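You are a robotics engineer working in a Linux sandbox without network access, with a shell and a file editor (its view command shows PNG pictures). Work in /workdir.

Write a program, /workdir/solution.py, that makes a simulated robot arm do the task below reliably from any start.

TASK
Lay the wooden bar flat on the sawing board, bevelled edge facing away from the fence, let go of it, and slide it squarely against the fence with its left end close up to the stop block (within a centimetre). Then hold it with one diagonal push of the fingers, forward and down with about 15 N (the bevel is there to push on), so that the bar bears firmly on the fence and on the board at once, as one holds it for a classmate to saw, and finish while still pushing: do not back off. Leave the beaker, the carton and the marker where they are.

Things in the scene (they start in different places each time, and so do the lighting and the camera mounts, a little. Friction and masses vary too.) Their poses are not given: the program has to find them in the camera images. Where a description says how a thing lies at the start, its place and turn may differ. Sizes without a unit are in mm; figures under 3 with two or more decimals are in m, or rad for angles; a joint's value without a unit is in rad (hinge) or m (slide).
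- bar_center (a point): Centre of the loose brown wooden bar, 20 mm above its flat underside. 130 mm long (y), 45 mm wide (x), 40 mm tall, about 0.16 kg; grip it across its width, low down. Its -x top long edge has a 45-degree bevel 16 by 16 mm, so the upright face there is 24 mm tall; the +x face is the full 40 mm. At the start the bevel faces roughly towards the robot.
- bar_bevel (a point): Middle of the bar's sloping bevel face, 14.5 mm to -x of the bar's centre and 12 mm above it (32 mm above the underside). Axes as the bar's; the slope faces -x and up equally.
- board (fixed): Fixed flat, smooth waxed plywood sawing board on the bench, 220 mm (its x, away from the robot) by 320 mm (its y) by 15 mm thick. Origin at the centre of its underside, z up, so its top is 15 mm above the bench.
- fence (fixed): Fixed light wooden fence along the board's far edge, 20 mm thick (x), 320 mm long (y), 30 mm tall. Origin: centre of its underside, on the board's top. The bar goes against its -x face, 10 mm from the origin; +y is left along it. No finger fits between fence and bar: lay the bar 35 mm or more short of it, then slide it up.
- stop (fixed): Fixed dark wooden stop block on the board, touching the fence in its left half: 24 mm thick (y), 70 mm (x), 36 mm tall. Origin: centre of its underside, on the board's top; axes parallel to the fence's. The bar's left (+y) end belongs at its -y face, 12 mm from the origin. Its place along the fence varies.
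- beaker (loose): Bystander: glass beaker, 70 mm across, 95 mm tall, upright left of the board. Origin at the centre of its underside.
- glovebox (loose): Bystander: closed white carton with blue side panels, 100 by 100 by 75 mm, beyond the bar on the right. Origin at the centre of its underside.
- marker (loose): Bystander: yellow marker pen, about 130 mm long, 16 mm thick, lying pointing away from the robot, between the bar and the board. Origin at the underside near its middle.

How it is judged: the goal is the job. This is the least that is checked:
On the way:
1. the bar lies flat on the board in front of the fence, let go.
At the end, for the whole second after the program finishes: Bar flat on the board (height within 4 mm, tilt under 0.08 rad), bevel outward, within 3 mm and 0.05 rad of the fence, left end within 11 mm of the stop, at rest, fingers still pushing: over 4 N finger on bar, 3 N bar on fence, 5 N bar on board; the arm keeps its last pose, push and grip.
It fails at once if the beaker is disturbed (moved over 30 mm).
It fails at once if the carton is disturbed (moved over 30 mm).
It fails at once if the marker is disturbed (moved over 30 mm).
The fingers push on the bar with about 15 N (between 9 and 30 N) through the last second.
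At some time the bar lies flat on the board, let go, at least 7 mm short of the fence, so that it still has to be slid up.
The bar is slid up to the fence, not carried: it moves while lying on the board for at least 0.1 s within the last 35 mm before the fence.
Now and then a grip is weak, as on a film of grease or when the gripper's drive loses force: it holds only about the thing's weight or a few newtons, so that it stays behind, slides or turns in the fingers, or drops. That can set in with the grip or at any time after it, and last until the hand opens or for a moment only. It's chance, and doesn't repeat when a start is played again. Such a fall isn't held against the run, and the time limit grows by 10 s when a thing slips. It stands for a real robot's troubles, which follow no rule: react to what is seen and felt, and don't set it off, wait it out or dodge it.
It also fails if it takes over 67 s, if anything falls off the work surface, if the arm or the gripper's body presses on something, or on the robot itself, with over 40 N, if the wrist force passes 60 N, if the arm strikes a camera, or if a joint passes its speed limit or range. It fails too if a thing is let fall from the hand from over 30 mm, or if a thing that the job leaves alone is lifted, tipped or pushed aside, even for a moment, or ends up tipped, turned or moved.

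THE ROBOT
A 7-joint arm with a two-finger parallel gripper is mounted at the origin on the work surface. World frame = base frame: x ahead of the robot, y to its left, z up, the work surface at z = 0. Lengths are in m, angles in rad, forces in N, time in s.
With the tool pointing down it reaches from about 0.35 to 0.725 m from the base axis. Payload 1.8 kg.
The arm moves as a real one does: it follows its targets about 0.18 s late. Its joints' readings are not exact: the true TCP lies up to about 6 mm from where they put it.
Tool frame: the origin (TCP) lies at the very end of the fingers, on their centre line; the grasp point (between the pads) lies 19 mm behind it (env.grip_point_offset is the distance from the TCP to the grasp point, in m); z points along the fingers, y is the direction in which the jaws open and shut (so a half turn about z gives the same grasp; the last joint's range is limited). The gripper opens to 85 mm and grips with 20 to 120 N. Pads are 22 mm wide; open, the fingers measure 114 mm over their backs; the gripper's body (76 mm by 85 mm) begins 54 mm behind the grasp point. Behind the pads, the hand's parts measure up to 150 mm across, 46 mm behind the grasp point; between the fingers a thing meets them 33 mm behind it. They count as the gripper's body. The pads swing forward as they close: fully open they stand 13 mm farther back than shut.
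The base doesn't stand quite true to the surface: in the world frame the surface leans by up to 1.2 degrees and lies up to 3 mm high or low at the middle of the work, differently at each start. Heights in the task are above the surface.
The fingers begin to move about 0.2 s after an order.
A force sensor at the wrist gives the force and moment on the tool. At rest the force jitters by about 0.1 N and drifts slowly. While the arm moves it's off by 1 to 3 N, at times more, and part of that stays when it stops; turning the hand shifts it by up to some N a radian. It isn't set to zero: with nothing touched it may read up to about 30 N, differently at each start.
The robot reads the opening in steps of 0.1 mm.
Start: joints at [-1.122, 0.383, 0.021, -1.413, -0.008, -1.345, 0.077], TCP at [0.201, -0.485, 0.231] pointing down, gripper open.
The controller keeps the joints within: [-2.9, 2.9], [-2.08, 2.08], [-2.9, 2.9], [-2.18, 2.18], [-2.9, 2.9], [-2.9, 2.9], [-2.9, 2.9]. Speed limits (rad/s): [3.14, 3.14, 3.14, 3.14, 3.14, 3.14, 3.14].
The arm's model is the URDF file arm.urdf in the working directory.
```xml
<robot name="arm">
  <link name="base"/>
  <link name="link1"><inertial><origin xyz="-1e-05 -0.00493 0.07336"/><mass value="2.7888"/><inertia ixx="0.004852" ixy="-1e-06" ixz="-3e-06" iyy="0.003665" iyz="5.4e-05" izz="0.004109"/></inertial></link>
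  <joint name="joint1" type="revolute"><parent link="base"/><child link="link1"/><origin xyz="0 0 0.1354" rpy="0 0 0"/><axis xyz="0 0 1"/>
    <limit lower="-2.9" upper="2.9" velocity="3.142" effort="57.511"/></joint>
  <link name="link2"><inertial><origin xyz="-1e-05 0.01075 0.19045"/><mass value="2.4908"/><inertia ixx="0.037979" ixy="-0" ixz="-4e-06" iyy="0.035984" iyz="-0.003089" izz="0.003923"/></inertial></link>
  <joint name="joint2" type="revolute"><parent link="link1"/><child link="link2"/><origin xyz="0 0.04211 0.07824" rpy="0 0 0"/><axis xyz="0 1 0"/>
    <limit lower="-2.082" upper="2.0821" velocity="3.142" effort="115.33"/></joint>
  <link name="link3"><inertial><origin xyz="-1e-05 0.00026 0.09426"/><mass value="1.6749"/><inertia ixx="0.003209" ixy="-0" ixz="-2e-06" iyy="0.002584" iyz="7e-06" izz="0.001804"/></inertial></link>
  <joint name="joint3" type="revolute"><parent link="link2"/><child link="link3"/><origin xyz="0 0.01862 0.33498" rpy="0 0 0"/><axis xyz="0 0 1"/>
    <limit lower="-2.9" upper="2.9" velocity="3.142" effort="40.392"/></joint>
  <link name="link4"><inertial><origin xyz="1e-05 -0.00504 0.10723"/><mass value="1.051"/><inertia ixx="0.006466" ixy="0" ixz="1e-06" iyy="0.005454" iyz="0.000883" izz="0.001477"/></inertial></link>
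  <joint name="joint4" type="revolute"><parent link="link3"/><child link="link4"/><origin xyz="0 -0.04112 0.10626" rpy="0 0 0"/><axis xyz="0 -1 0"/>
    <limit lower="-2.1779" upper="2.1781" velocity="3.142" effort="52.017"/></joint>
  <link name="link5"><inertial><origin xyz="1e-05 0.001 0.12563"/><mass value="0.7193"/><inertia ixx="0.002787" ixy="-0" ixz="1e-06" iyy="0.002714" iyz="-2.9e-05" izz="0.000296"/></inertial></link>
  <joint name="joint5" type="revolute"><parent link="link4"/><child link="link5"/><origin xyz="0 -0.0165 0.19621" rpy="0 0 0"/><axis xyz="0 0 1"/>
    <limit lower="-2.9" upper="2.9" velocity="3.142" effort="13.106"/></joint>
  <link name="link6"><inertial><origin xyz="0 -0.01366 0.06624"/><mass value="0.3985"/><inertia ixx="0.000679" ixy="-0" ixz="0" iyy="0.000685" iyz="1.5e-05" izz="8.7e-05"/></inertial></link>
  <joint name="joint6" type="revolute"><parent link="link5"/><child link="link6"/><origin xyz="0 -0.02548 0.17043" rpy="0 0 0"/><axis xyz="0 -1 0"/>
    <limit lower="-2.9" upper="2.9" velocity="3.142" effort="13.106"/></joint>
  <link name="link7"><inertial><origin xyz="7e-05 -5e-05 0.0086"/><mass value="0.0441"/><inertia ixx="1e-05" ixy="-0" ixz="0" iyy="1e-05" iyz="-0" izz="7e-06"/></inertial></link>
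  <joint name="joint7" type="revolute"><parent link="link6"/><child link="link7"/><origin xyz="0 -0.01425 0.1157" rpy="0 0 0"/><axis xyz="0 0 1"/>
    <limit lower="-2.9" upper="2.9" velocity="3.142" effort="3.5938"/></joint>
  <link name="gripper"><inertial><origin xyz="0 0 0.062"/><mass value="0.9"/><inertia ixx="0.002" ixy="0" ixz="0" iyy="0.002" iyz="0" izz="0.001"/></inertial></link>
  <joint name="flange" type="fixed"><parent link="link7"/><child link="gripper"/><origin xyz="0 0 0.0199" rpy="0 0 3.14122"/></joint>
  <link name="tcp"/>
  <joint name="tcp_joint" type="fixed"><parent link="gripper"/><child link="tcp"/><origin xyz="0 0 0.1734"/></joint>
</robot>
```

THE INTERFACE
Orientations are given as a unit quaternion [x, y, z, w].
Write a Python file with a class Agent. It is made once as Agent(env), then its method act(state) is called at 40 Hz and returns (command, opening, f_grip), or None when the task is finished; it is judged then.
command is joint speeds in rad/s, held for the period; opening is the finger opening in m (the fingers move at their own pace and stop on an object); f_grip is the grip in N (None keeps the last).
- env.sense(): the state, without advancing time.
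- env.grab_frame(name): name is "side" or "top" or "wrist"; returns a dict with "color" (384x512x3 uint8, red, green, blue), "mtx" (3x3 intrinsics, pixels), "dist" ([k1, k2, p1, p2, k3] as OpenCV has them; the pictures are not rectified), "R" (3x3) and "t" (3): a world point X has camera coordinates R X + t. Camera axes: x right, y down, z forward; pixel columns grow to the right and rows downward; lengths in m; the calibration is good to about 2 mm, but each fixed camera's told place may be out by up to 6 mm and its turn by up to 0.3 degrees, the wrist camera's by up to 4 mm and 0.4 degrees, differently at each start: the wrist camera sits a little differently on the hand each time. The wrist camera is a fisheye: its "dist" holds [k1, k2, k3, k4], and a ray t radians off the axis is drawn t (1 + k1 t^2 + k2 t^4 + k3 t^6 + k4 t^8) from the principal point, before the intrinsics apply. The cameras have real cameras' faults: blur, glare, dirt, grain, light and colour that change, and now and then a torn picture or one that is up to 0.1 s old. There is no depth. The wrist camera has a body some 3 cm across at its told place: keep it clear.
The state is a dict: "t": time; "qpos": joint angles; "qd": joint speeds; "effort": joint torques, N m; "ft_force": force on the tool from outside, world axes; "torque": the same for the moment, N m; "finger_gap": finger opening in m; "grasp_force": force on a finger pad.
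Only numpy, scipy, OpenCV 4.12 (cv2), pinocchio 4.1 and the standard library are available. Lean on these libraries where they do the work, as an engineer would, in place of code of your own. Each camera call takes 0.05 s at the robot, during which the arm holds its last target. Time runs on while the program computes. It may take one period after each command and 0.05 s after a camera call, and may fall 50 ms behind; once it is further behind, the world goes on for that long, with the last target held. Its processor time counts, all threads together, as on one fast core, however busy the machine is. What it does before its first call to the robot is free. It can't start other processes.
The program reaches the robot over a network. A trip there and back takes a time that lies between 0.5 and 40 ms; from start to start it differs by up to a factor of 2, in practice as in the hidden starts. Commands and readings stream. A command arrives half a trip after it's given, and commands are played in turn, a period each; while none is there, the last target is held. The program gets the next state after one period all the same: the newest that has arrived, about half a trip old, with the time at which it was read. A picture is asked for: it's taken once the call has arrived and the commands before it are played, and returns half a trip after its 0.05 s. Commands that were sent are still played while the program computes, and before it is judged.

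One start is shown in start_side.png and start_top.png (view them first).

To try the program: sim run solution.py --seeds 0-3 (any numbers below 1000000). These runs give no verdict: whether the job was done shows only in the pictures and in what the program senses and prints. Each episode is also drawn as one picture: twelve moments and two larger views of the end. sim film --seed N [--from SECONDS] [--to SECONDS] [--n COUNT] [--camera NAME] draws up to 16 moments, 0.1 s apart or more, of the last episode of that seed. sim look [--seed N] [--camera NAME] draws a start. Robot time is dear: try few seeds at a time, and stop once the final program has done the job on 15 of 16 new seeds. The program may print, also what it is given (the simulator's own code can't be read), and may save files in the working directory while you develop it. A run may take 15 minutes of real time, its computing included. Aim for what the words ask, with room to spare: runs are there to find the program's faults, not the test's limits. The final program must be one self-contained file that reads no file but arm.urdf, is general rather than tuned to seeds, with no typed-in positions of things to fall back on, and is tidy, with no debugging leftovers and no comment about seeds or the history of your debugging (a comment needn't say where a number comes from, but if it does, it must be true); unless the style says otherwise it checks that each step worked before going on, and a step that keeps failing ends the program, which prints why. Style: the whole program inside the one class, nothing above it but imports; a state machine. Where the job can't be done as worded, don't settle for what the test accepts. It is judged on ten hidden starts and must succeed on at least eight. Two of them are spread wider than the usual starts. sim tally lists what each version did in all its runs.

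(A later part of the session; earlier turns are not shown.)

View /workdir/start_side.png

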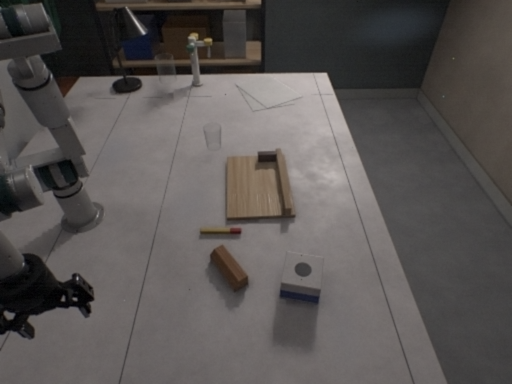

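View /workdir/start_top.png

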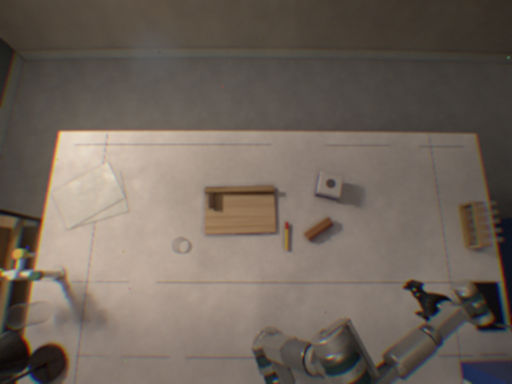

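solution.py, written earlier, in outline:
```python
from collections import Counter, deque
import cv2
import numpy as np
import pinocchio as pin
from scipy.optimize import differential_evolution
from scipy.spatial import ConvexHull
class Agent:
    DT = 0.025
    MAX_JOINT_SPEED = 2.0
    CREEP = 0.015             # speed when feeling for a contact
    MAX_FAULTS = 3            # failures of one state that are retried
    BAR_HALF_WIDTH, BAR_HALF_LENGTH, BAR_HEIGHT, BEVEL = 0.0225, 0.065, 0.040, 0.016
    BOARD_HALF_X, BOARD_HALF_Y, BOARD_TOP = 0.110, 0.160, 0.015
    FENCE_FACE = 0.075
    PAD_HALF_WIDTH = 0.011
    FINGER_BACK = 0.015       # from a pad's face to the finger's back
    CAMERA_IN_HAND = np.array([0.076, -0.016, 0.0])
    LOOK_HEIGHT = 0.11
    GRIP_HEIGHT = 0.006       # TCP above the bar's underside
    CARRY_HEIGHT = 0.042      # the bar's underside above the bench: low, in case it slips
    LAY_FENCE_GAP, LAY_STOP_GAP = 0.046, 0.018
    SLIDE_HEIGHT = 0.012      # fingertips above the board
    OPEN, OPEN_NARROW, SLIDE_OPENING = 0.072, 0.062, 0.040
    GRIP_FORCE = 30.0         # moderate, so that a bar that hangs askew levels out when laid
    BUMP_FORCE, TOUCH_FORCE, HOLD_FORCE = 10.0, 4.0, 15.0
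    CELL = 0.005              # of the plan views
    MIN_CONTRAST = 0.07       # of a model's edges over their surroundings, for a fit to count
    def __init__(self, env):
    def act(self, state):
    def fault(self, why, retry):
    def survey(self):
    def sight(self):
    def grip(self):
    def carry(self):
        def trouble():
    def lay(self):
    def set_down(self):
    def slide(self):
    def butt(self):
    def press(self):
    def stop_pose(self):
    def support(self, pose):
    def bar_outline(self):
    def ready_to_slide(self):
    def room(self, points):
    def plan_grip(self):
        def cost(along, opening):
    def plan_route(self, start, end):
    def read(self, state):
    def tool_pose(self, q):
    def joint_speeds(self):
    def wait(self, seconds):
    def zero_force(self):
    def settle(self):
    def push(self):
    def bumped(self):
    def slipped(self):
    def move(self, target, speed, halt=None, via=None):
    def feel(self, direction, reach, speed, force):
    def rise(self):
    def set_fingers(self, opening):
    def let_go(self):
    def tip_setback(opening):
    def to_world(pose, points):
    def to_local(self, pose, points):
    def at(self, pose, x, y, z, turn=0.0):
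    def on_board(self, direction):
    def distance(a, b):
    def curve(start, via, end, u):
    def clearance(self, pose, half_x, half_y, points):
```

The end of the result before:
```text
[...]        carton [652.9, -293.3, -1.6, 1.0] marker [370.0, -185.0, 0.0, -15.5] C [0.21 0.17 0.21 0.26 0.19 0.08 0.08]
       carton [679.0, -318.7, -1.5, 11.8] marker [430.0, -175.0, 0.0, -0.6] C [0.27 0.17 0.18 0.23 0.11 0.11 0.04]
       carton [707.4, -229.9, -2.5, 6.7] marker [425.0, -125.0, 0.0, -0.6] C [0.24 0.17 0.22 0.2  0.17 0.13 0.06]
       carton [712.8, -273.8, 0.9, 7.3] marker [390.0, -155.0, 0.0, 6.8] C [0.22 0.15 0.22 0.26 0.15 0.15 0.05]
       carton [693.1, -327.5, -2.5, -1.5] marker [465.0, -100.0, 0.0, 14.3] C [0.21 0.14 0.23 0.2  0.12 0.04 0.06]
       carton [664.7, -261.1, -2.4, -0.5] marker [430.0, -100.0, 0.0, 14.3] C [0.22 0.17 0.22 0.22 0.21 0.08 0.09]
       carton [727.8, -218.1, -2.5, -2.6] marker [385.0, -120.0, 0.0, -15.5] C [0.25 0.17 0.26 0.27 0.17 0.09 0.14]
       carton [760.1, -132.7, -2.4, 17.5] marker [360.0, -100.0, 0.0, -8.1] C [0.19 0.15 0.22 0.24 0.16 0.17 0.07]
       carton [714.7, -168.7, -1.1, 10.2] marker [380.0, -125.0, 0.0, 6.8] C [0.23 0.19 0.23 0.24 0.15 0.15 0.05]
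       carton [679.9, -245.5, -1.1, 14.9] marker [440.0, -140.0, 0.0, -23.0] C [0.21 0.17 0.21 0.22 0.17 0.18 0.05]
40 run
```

```bash
cd /workdir; cat > dev/t6.py <<'E'
import sys,glob,pickle,cv2,numpy as np; sys.path.insert(0,'.')
from solution import Agent
np.set_printoptions(precision=0,suppress=True,linewidth=200)
pp=lambda p: np.r_[p[:2]*1000,np.degrees(p[3])]
a=Agent(None); I=[];J=[]
for f in sorted(glob.glob('dev/data/s_*.pkl')):
    V,a.board,a.stop_y,a.bar,a.carton,a.marker=pickle.load(open(f,'rb'))
    v=V[-1][2]; S=2; img=cv2.resize(v['image'],None,fx=S,fy=S,interpolation=cv2.INTER_CUBIC)
    so=[(a.board,a.board_shape),(a.stop_pose(),a.stop_shape),(a.bar,a.bar_shape),(a.carton,a.carton_shape),(a.marker,[a.box(-.065,.065,-.008,.008,0,.016)])]
    for pose,sh in so:
        p=a.to_world(pose,np.vstack([x[0] for x in sh]))[::2]; p=p[a.visible(v,p,so)]
        for u in a.project(v,p): img[int(u[1]*S+1),int(u[0]*S+1)]=(0,255,0)
    place=a.at(a.board,.0065,a.stop_y-.083,0); via,h=a.plan_route(a.bar,place)
    path=a.curve(a.bar,via,place,np.linspace(0,1,25)[:,None])
    for u in a.project(v,path[:,:3]): cv2.circle(img,(int(u[0]*S),int(u[1]*S)),1,(255,0,255),-1)
    r=[d.min()*1000 for d in a.room(a.to_world(path.T[:,:,None],a.bar_outline()))]
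    print(f[-8:-4],pp(a.board),round(a.stop_y,3),pp(a.bar),np.round(np.array(a.plan_grip())*1000),h,np.array(r))
    I.append(cv2.putText(img[240:660,300:760].copy(),f[-8:-4],(5,15),0,.5,(255,255,0)))
for k in range(2): cv2.imwrite(f'm{k}.png',np.vstack([np.hstack(I[20*k+i:20*k+i+4]) for i in range(0,20,4)])[:,:,::-1])
E
python dev/t6.py
```

View /workdir/m0.png

View /workdir/m1.png

```text
0209 [607. 107.  -8.] 0.066 [ 459. -263.  -31.] [ 0. 72.] 0.042 [112.  18.  25.]
0372 [621. 139.   9.] 0.081 [ 538. -245.  -14.] [ 0. 72.] 0.042 [42. 18. 30.]
0454 [482. 112.  14.] 0.078 [ 446. -270.  -24.] [ 0. 72.] 0.042 [99. 18.  5.]
0497 [595.  31. -12.] 0.111 [ 566. -336.  -28.] [ 0. 72.] 0.042 [23. 18. 25.]
0718 [594. 145.  15.] 0.09 [ 535. -149.    5.] [ 0. 72.] 0.042 [138.  18.  43.]
0870 [577.  13. -13.] 0.069 [ 539. -399.   11.] [ 0. 72.] 0.042 [115.  18.  50.]
1086 [493.  59.   7.] 0.072 [ 380. -390.    2.] [ 0. 72.] 0.042 [185.  18.  -8.]
1502 [559.  87.   0.] 0.06 [ 497. -195.   -4.] [ 0. 72.] 0.042 [78. 18. 50.]
1509 [609.  79.  17.] 0.066 [ 493. -167.   13.] [ 0. 72.] 0.042 [117.  18.  74.]
1674 [536.  94.  15.] 0.099 [ 466. -212.  -25.] [ 0. 72.] 0.042 [112.  18.  32.]
1844 [594. 128. -10.] 0.117 [ 559. -424.  -18.] [ 0. 72.] 0.042 [37. 18. 19.]
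2245 [630.  48.   5.] 0.072 [ 411. -283.    2.] [ 0. 72.] 0.042 [115.  18.  26.]
3006 [623.  67.  11.] 0.087 [ 593. -228.    4.] [30. 62.] 0.042 [37. 18. 86.]
3423 [589. 115.  14.] 0.063 [ 548. -219.    7.] [ 0. 72.] 0.042 [42. 18. 44.]
3424 [510. 168.  -3.] 0.099 [ 328. -329.   30.] [ 0. 72.] 0.042 [246.  18.  -7.]
3458 [603. 147. -10.] 0.126 [ 535. -287.  -14.] [ 0. 72.] 0.042 [89. 18. -2.]
3800 [594. 207.   2.] 0.078 [ 522. -346.   11.] [ 0. 72.] 0.042 [92. 18. 38.]
4090 [523.   5.  -2.] 0.06 [ 491. -413.    2.] [ 0. 72.] 0.042 [76. 18. 33.]
4107 [579.  17.   6.] 0.099 [ 427. -425.  -36.] [ 0. 72.] 0.042 [98. 18. 46.]
4457 [565. 115.  -8.] 0.12 [ 469. -338.  -11.] [ 0. 72.] 0.042 [72. 18. 26.]
4994 [622.   1.  17.] 0.099 [ 532. -302.   -8.] [ 0. 62.] 0.042 [36. 18. 36.]
5214 [558. -30.   5.] 0.108 [ 464. -322.   10.] [ 0. 72.] 0.042 [143.  18.  54.]
5489 [589. 193.  -2.] 0.087 [ 532. -283.  -23.] [ 0. 72.] 0.042 [88. 18. 39.]
5693 [612. 136.   9.] 0.084 [ 409. -232.  -41.] [ 0. 72.] 0.042 [118.  18.  26.]
5885 [606. 161.  -3.] 0.114 [ 495. -267.    5.] [ 0. 72.] 0.042 [113.  18.  33.]
6334 [632.  46.  -8.] 0.12 [ 592. -205.   16.] [ 0. 72.] 0.042 [174.  18.  79.]
6354 [608. 125.   5.] 0.093 [ 499. -168.   19.] [ 0. 72.] 0.042 [110.  18.  30.]
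6472 [488. 153.   8.] 0.066 [ 456. -402.   23.] [ 0. 72.] 0.042 [71. 18. 22.]
6807 [579. 161.   1.] 0.09 [ 442. -168.   29.] [ 0. 72.] 0.042 [165.  18.  96.]
6901 [581. 197.   4.] 0.06 [ 474. -198.   -2.] [ 0. 72.] 0.042 [111.  18.  21.]
6929 [538. -21.  -9.] 0.12 [ 500. -315.   26.] [ 0. 72.] 0.042 [79. 18. 88.]
6978 [512. 143.   9.] 0.111 [ 336. -351.   26.] [ 0. 72.] 0.042 [174.  18.  -8.]
7456 [577. 224.  -3.] 0.105 [ 450. -394.  -41.] [ 0. 72.] 0.042 [70. 18. 21.]
7580 [598.  24.  14.] 0.078 [ 383. -383.    2.] [ 0. 72.] 0.042 [123.  18.  31.]
8132 [566.  78.   4.] 0.099 [ 438. -331.    5.] [ 0. 72.] 0.042 [104.  18.  15.]
8180 [620.  47.  13.] 0.09 [ 509. -303.  -47.] [ 0. 72.] 0.042 [64. 18. 65.]
8249 [560. 197.  -5.] 0.075 [ 515. -291.   47.] [ 0. 72.] 0.042 [106.  18.  -6.]
9080 [592. 131. -10.] 0.114 [ 482. -307.    2.] [ 0. 72.] 0.042 [83. 18.  8.]
9203 [525. 152.  -4.] 0.126 [ 479. -357.   14.] [ 0. 72.] 0.042 [119.  18.  -7.]
9994 [482. 199. -14.] 0.105 [ 423. -210.  -10.] [ 0. 72.] 0.042 [211.  18.  -7.]
```

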